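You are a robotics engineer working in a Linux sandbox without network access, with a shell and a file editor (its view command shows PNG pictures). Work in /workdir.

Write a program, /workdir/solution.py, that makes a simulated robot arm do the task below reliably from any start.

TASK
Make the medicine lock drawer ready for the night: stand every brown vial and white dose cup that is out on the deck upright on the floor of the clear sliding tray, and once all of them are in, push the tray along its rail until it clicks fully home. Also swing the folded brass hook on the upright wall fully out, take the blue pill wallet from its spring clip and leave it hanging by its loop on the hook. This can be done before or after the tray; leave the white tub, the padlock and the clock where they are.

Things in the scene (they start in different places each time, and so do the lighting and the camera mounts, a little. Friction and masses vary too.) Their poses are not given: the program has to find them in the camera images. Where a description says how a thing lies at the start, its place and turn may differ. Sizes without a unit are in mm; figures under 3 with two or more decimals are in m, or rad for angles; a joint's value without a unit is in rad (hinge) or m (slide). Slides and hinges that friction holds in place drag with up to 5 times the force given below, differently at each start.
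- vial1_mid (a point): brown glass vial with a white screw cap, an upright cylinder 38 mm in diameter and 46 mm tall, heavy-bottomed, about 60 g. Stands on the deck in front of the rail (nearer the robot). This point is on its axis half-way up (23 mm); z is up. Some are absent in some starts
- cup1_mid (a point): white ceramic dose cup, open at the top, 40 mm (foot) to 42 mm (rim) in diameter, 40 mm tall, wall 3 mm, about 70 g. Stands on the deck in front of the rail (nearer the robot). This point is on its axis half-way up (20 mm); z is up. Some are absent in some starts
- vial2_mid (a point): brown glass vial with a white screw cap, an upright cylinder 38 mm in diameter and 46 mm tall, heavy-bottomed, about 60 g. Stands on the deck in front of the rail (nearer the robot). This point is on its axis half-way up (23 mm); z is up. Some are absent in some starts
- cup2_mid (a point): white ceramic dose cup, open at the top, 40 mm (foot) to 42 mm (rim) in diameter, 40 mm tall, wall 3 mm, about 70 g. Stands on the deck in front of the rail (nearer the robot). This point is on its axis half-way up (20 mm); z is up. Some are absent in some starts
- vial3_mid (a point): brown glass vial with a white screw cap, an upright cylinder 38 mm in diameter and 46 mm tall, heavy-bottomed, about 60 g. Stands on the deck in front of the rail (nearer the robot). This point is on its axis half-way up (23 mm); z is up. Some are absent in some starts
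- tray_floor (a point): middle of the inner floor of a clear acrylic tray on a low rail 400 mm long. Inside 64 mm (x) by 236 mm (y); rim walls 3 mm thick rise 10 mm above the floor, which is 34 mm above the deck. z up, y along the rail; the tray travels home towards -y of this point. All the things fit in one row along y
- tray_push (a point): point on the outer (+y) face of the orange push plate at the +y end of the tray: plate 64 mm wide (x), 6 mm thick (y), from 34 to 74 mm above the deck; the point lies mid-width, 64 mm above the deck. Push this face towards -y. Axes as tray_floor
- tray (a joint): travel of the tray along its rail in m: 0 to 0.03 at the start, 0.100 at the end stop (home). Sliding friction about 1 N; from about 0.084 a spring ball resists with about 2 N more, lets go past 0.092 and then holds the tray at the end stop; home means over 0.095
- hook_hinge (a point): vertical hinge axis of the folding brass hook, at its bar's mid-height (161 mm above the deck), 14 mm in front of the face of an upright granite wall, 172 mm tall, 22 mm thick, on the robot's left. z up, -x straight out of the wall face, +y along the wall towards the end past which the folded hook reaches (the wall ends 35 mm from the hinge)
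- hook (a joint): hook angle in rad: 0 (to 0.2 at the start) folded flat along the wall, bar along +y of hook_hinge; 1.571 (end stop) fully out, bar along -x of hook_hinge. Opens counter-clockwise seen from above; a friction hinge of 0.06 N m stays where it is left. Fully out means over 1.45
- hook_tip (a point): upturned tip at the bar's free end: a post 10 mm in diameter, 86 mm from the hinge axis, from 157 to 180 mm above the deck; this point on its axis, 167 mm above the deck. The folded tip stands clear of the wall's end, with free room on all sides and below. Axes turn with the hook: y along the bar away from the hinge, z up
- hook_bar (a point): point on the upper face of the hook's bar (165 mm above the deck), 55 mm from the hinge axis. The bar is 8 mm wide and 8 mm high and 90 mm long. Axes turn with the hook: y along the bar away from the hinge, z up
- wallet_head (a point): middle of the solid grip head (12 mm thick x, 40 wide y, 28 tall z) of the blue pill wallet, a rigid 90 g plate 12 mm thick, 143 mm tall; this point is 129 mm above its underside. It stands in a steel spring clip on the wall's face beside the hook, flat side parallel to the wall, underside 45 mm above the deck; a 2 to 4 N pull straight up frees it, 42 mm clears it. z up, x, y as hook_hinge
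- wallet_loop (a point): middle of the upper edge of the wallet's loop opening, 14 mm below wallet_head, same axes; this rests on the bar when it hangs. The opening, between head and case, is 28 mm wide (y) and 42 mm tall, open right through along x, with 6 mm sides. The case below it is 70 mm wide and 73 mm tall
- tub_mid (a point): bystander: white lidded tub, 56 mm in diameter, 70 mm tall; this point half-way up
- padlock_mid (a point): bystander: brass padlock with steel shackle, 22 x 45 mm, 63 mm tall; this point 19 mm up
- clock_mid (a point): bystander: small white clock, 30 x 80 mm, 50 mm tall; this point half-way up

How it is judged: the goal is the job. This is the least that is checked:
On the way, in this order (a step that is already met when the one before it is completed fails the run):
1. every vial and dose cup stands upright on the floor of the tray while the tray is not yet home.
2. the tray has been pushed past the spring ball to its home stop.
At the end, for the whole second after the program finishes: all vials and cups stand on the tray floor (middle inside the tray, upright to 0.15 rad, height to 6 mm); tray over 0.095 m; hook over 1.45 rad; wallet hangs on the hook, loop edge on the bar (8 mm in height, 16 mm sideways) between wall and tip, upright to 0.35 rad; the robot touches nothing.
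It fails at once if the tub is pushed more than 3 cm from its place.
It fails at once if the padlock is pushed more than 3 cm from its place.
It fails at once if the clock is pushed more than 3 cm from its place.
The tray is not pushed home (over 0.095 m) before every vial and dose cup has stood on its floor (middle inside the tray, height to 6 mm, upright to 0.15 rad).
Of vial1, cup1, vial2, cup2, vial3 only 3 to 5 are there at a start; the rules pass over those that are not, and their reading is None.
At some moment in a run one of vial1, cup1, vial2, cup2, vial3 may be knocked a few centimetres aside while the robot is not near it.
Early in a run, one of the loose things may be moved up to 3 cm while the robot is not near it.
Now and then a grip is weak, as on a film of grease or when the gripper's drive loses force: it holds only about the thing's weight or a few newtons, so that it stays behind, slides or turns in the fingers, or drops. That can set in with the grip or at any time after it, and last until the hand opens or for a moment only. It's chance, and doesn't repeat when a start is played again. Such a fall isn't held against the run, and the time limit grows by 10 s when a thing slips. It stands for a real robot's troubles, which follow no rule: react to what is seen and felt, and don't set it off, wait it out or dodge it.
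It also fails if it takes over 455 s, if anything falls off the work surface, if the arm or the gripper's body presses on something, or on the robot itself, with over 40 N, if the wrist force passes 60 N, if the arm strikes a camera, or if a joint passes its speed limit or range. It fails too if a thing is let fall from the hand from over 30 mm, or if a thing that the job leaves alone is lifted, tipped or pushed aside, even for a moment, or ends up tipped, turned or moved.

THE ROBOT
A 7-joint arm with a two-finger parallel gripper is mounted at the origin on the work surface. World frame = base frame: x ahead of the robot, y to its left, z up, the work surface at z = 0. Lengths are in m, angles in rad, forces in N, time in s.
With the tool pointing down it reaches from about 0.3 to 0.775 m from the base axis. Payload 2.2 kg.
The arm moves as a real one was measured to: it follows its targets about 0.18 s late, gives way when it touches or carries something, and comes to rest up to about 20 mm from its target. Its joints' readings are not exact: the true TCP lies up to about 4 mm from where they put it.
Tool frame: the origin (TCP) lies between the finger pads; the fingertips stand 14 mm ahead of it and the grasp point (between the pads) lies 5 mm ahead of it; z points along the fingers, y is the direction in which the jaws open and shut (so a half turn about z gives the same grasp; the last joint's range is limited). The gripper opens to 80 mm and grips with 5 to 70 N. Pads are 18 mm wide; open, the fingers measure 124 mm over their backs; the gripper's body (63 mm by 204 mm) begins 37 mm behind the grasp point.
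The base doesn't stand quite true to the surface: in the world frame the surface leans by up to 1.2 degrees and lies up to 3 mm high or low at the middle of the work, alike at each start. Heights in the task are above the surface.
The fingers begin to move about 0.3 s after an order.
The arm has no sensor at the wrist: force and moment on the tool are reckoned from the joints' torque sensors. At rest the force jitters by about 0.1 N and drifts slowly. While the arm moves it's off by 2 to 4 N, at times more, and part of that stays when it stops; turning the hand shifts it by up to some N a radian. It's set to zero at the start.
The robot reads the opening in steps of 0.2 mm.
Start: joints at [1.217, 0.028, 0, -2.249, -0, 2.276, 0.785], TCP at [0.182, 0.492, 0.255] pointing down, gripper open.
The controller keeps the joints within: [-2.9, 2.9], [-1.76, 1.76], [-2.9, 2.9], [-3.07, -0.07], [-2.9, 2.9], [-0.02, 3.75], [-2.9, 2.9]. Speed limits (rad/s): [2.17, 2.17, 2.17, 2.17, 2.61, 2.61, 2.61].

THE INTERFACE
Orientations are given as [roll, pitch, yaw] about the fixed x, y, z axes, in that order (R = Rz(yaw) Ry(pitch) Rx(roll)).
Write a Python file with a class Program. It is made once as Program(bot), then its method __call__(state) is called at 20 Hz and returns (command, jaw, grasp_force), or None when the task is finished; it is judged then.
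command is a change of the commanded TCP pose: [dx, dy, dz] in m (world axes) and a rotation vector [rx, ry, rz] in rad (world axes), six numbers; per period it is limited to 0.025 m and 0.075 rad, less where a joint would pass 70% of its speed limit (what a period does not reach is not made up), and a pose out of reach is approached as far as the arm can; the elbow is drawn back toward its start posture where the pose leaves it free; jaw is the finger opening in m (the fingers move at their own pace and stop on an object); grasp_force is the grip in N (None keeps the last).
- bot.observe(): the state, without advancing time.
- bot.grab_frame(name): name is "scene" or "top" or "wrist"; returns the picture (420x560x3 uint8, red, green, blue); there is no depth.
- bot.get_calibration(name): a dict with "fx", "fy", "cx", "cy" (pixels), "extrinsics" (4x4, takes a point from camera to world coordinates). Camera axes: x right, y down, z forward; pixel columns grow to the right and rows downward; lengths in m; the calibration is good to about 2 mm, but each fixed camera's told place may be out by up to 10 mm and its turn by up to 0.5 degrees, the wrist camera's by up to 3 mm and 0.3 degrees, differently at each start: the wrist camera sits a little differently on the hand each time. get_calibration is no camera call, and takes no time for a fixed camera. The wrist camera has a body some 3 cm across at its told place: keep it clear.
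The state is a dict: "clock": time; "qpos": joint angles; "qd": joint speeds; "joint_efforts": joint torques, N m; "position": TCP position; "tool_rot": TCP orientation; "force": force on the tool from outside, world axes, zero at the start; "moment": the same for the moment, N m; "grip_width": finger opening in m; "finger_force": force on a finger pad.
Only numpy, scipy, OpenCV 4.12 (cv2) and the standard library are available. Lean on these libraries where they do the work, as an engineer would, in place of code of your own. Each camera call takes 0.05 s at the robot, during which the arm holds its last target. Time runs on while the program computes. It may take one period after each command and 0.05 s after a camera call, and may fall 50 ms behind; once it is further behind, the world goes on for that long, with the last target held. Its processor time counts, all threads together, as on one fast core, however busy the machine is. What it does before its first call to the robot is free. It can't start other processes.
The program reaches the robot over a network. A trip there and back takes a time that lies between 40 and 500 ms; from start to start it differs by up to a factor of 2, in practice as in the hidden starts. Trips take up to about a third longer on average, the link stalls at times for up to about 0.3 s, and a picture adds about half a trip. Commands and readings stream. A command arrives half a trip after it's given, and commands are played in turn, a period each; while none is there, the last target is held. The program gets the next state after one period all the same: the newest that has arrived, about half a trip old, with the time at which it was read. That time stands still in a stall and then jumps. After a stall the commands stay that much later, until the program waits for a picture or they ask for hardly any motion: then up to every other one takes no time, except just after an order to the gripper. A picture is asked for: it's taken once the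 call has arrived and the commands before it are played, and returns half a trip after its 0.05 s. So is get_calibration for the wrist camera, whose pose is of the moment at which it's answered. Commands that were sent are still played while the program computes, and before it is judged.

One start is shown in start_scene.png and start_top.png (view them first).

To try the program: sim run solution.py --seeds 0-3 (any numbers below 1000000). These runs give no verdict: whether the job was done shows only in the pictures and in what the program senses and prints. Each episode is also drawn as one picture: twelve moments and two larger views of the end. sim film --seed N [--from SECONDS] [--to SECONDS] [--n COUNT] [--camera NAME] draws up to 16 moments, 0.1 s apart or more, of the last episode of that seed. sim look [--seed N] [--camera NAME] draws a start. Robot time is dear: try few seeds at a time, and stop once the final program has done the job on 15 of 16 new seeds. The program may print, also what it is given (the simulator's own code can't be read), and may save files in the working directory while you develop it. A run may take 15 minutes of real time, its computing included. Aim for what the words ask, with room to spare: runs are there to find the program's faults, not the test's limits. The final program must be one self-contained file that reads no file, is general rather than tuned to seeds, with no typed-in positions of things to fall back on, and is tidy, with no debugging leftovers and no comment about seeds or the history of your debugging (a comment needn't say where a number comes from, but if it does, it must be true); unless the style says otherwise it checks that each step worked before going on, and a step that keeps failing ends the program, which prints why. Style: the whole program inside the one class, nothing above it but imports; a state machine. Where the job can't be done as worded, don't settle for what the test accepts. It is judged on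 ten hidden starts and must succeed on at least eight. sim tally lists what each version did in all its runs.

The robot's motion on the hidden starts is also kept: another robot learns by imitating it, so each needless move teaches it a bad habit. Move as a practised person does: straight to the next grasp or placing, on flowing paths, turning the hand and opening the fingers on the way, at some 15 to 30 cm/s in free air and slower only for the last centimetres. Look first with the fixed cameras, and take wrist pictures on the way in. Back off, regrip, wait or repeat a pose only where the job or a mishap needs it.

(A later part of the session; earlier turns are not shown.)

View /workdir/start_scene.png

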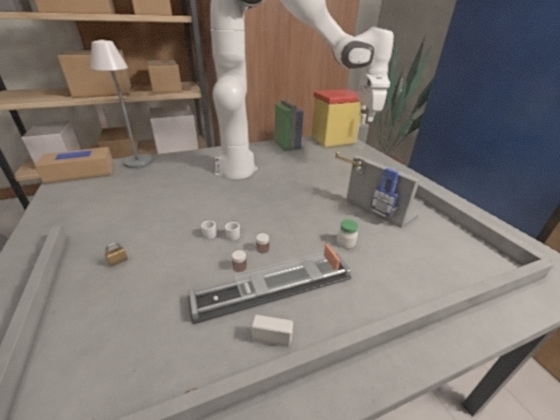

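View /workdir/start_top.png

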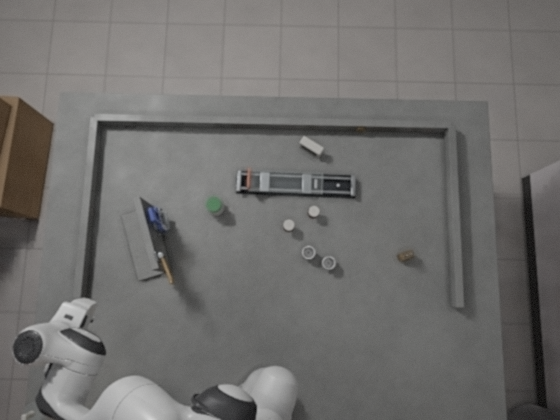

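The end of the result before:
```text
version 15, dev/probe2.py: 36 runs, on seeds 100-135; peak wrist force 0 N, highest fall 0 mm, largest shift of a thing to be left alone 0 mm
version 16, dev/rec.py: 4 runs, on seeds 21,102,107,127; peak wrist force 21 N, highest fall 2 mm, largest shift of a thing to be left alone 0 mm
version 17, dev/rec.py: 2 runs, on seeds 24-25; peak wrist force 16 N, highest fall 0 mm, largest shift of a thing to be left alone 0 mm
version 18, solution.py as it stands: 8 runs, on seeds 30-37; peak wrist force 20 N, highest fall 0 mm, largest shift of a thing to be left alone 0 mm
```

```bash
cd /workdir; sim run solution.py --seeds 38-45 2>&1 | tee data/final2.txt | grep -v "drawn\|printed:" | sed 's/(forces smoothed.*limit)//' | cut -c1-200; sim tally | tail -2; python3 - <<'P'
import cv2,numpy as np,re
t=open('data/final1.txt').read()+open('data/final2.txt').read()
fs=re.findall(r'seed (\d+) drawn, picture: (\S+)',t)
for h in 0,1:
    ims=[]
    for s,f in fs[8*h:8*h+8]:
        im=cv2.imread(f)[675:]; a=cv2.resize(im[:,150:520],None,fx=.8,fy=.8); b=cv2.resize(im[110:380,720:1120],(533,360),interpolation=cv2.INTER_CUBIC)
        c=np.hstack([a[:360],b]); cv2.putText(c,s,(5,25),0,.8,(0,255,255),2); ims.append(c)
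    cv2.imwrite('/tmp/e%d.png'%h,np.vstack([np.hstack(ims[i:i+2]) for i in range(0,8,2)]))
P
```

View /tmp/e0.png

View /tmp/e1.png

```text
seed 38: ran (78.98 s, 0.7 s of it while the program computed)
  peaks : {'wrist_N': 19.92, 'joint_speed': 0.46}
    Done: the tray is loaded and home, and the wallet hangs on the hook
seed 39: ran (75.07 s, 0.86 s of it while the program computed)
  peaks : {'wrist_N': 18.47, 'joint_speed': 0.49}
    Done: the tray is loaded and home, and the wallet hangs on the hook
seed 40: ran (56.57 s, 0.94 s of it while the program computed)
  peaks : {'wrist_N': 15.53, 'joint_speed': 0.51}
    Done: the tray is loaded and home, and the wallet hangs on the hook
seed 41: ran (79.3 s, 1.17 s of it while the program computed)
  peaks : {'wrist_N': 17.02, 'joint_speed': 0.51}
    Done: the tray is loaded and home, and the wallet hangs on the hook
seed 42: ran (66.5 s, 1.32 s of it while the program computed)
  peaks : {'wrist_N': 19.89, 'joint_speed': 0.44}
    Trying again: the item stayed behind
    Trying again: the fingers missed the item
    Trying again: the fingers missed the item
    Trying again: the fingers missed the item
    Trying again: the fingers missed the item
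    Giving up: the fingers missed the item
seed 43: ran (60.13 s, 0.53 s of it while the program computed)
  peaks : {'wrist_N': 18.25, 'joint_speed': 0.54}
    Done: the tray is loaded and home, and the wallet hangs on the hook
seed 44: ran (75.38 s, 0.69 s of it while the program computed)
  peaks : {'wrist_N': 13.8, 'joint_speed': 0.55}
    Trying again: the grip on the item is weak
    Done: the tray is loaded and home, and the wallet hangs on the hook
seed 45: ran (64.37 s, 0.97 s of it while the program computed)
  peaks : {'wrist_N': 15.57, 'joint_speed': 0.47}
    Trying again: the grip on the item is weak
    Done: the tray is loaded and home, and the wallet hangs on the hook
8 run
version 17, dev/rec.py: 2 runs, on seeds 24-25; peak wrist force 16 N, highest fall 0 mm, largest shift of a thing to be left alone 0 mm
version 18, solution.py as it stands: 16 runs, on seeds 30-45; peak wrist force 20 N, highest fall 0 mm, largest shift of a thing to be left alone 0 mm
```

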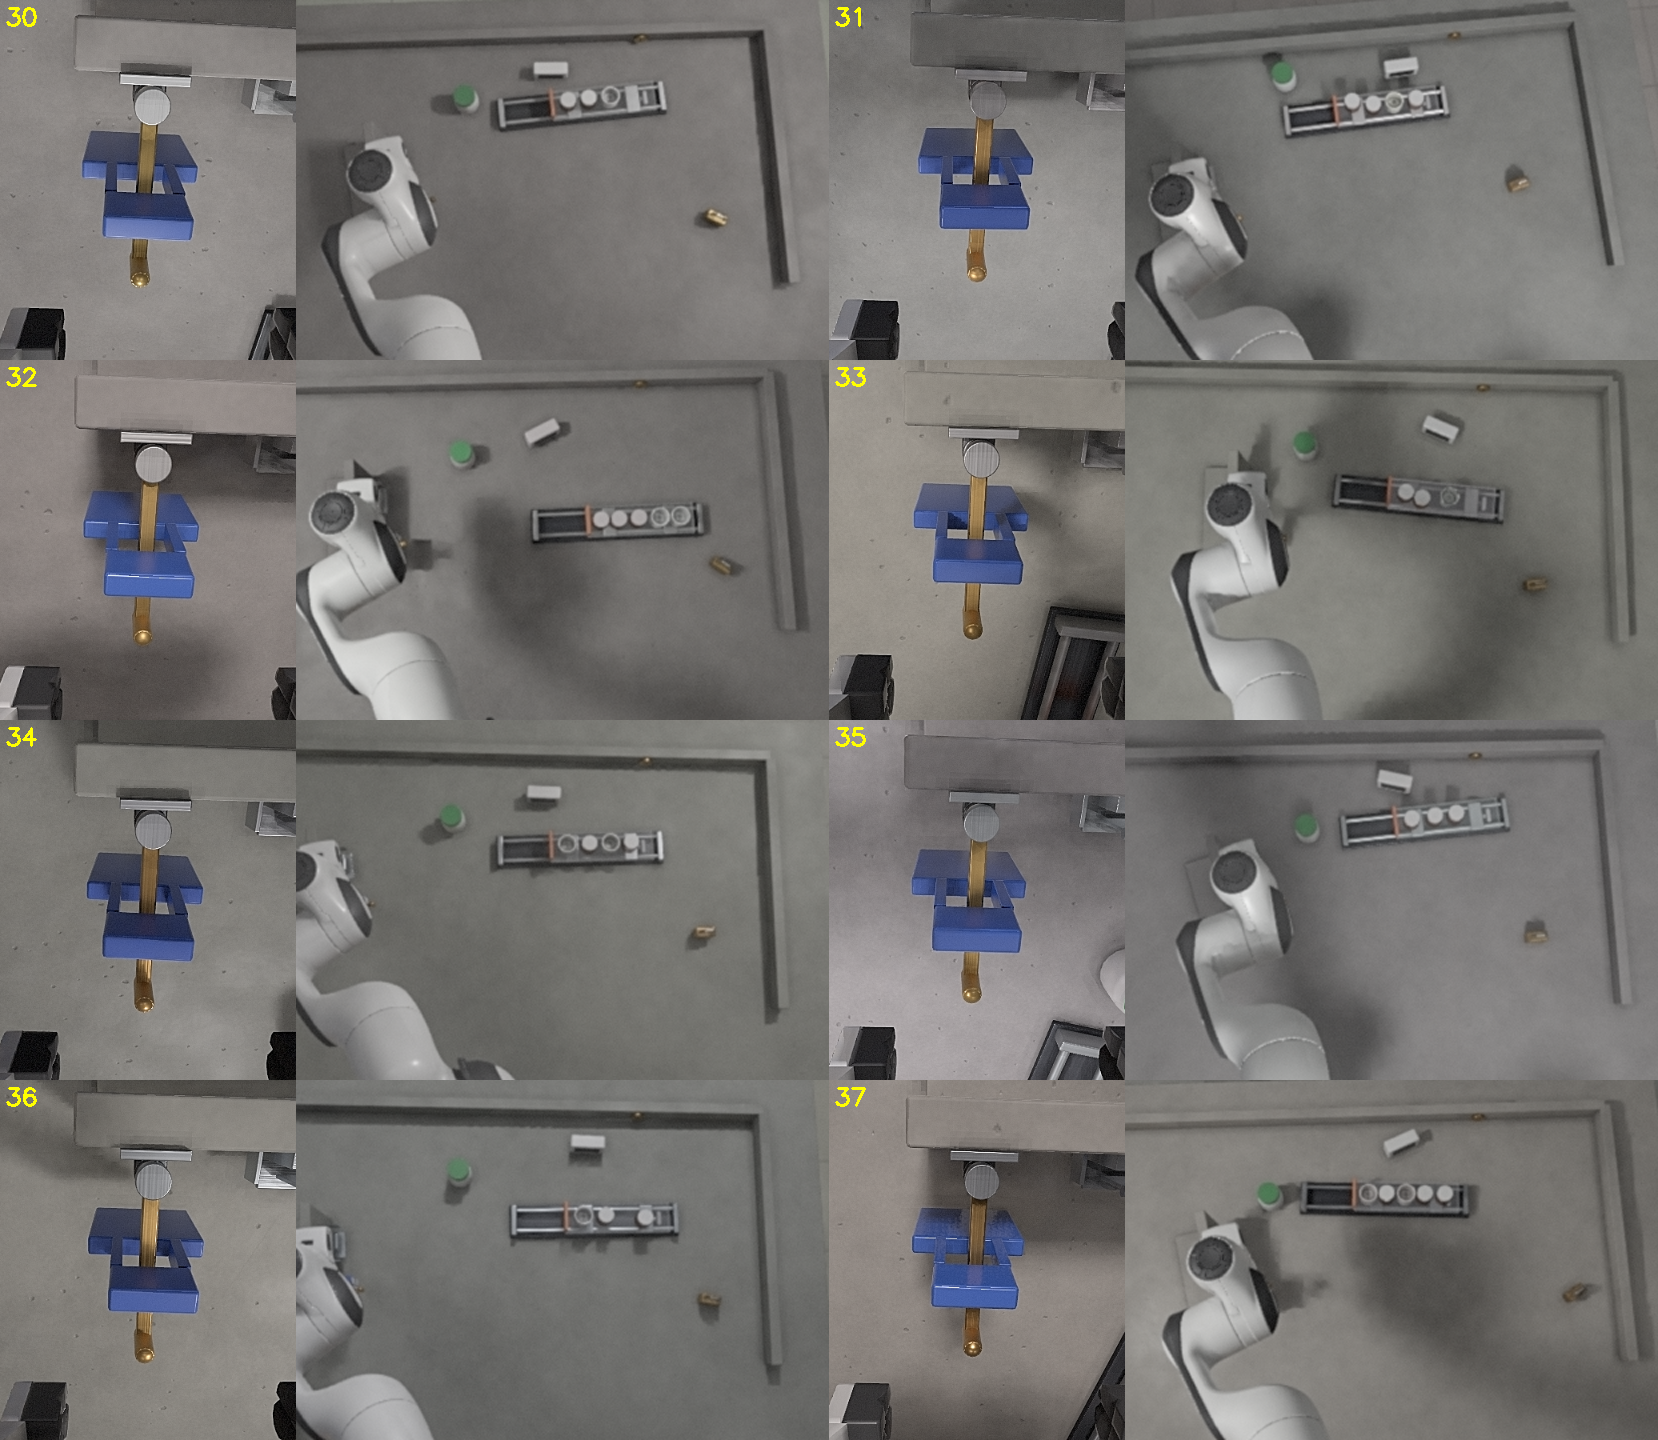

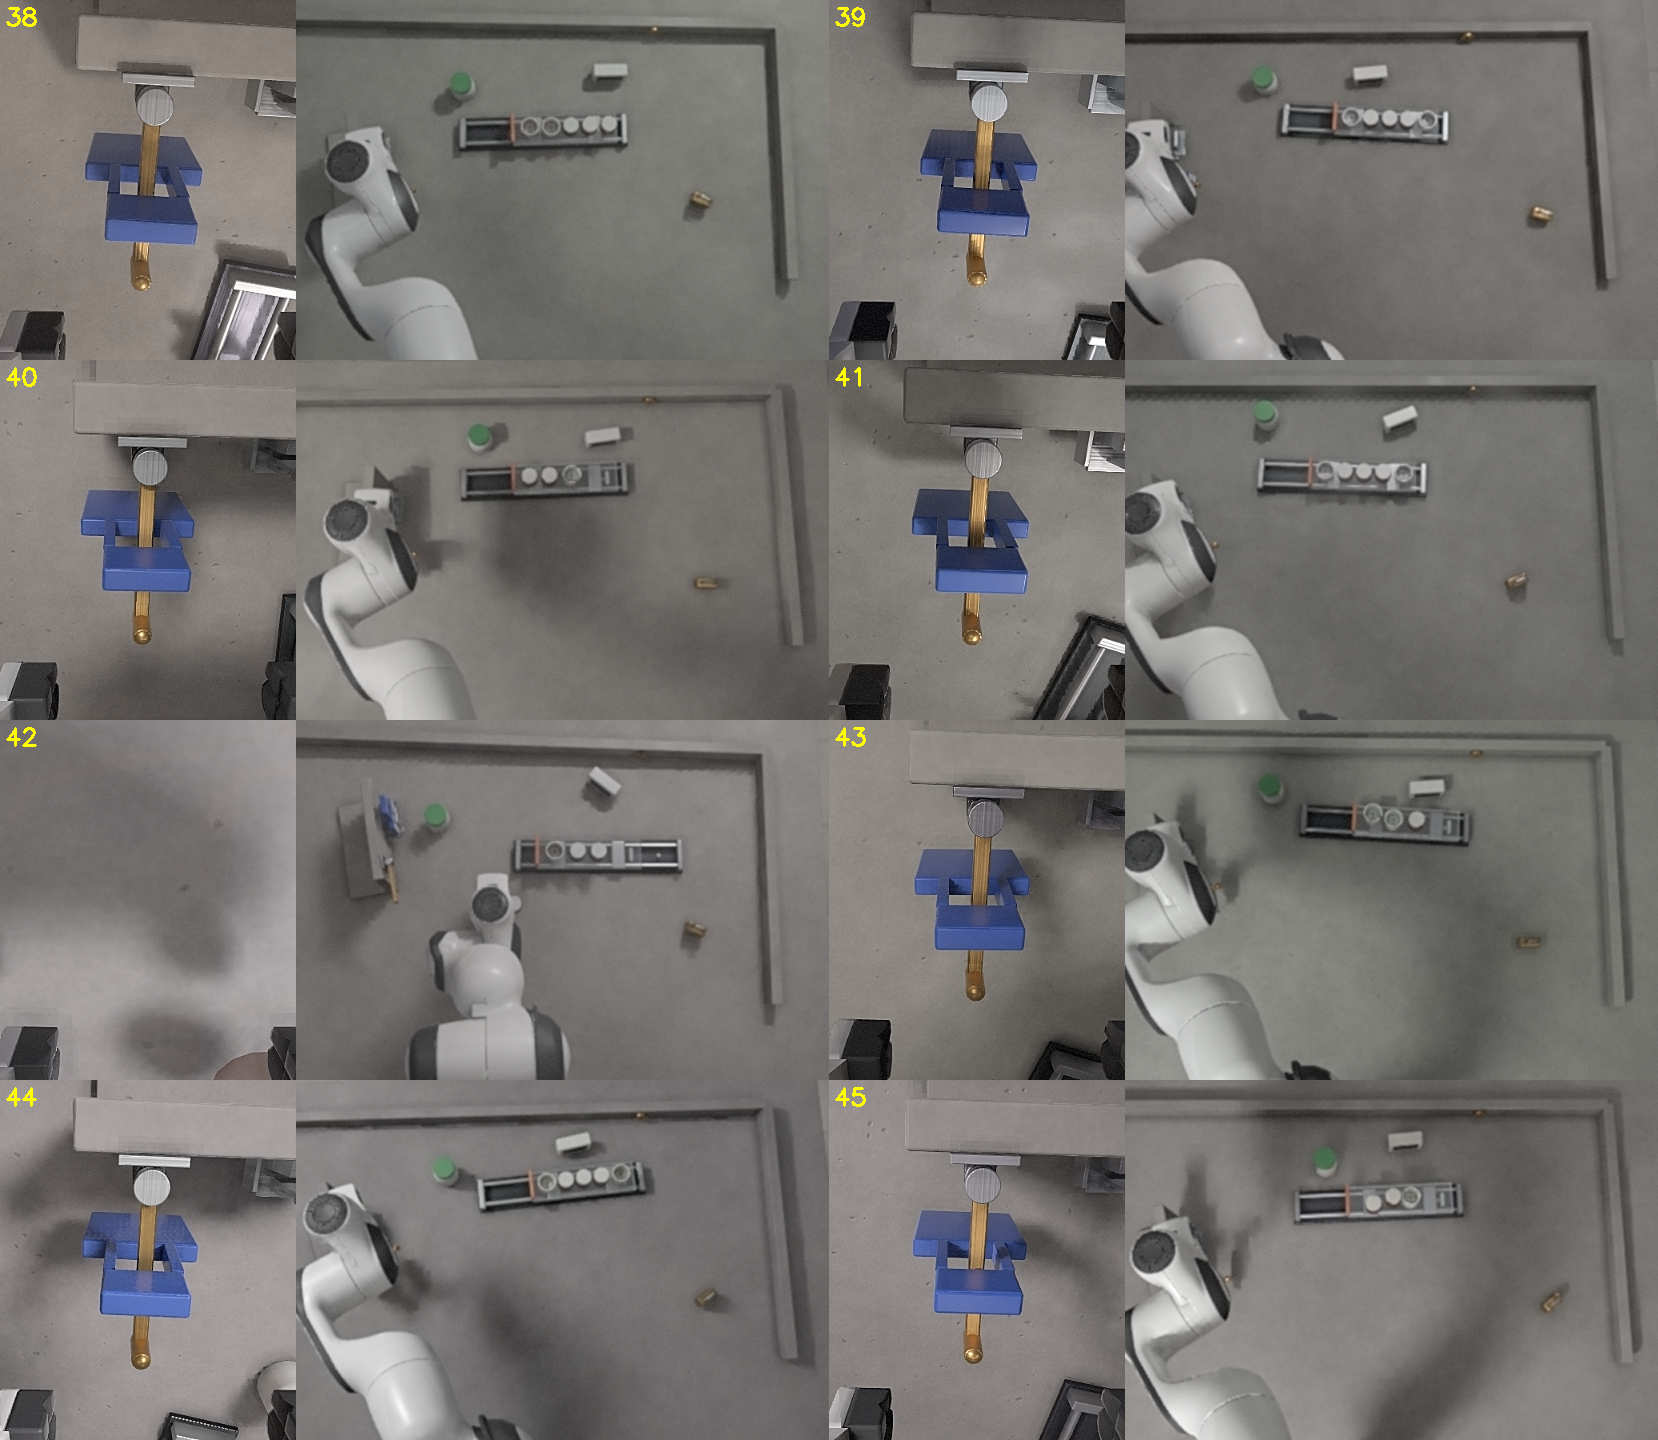

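```bash
cd /workdir; sim film --seed 42 --from 32 --to 50 --n 16 --camera wrist; ls -t pics | head -1
```

View /workdir/pics/film_100_42.png

```text
picture: /workdir/pics/part_2_42.png
part_2_42.png
```

```text
The path /workdir/pics/film_100_42.png does not exist. Please provide a valid path.
```

View /workdir/pics/part_2_42.png

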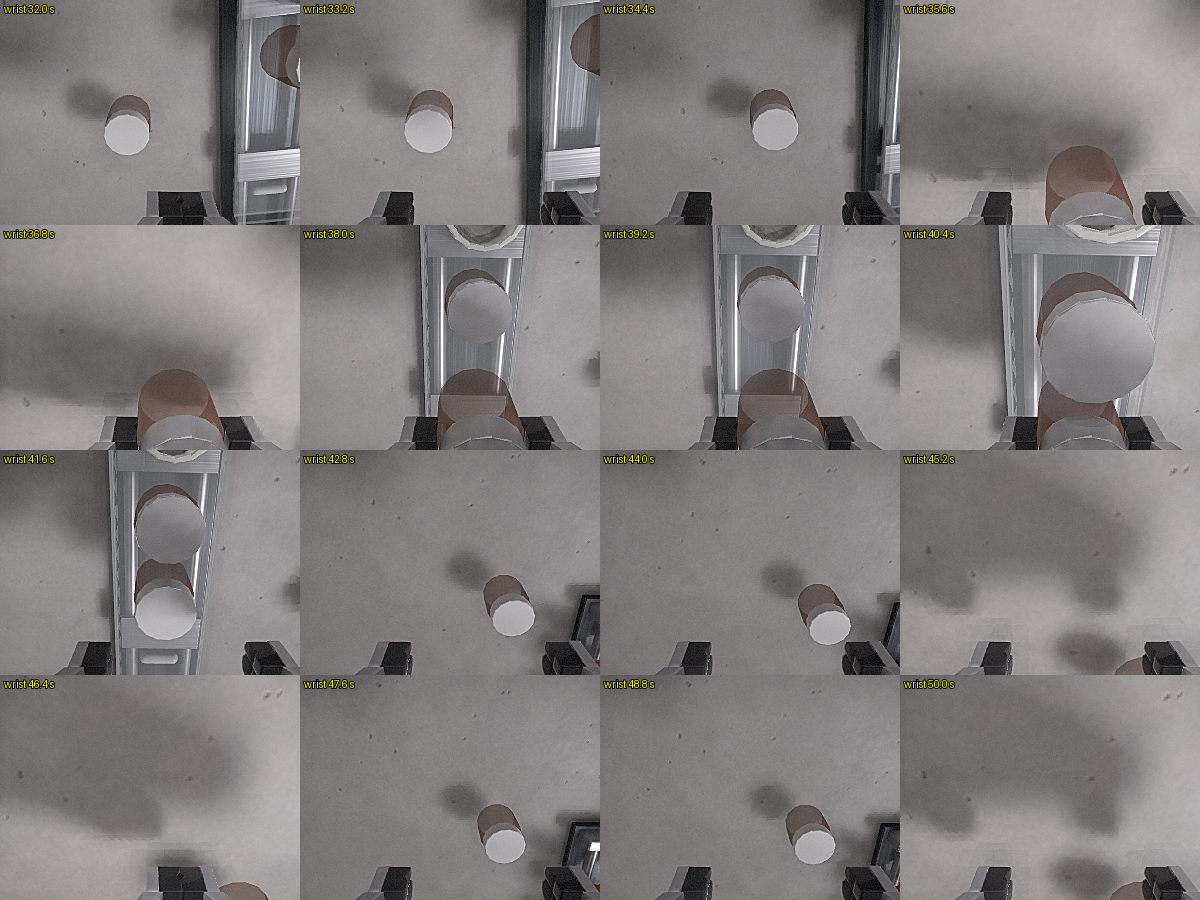

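```bash
cd /workdir; cmp solution.py dev/v4.py && echo unchanged; head -11 solution.py; grep -nE "seed|last_fit|last_lying|pickle|open\(" solution.py; wc -l solution.py; cat data/final[12].txt | grep -E "Trying|Giving|Done" | sort | uniq -c; sim tally | tail -1
```

```text
unchanged
import itertools
from types import SimpleNamespace

import cv2
import numpy as np
from scipy import ndimage
from scipy.spatial.transform import Rotation


class Program:
    """Loads the vials and cups, pushes the tray home, opens the hook, hangs the wallet.
1331 solution.py
     15     Done: the tray is loaded and home, and the wallet hangs on the hook
      1     Giving up: the fingers missed the item
      1     Trying again: an item does not stand where it was put
      4     Trying again: the fingers missed the item
      5     Trying again: the grip on the item is weak
      2     Trying again: the item stayed behind
version 18, solution.py as it stands: 16 runs, on seeds 30-45; peak wrist force 20 N, highest fall 0 mm, largest shift of a thing to be left alone 0 mm
```

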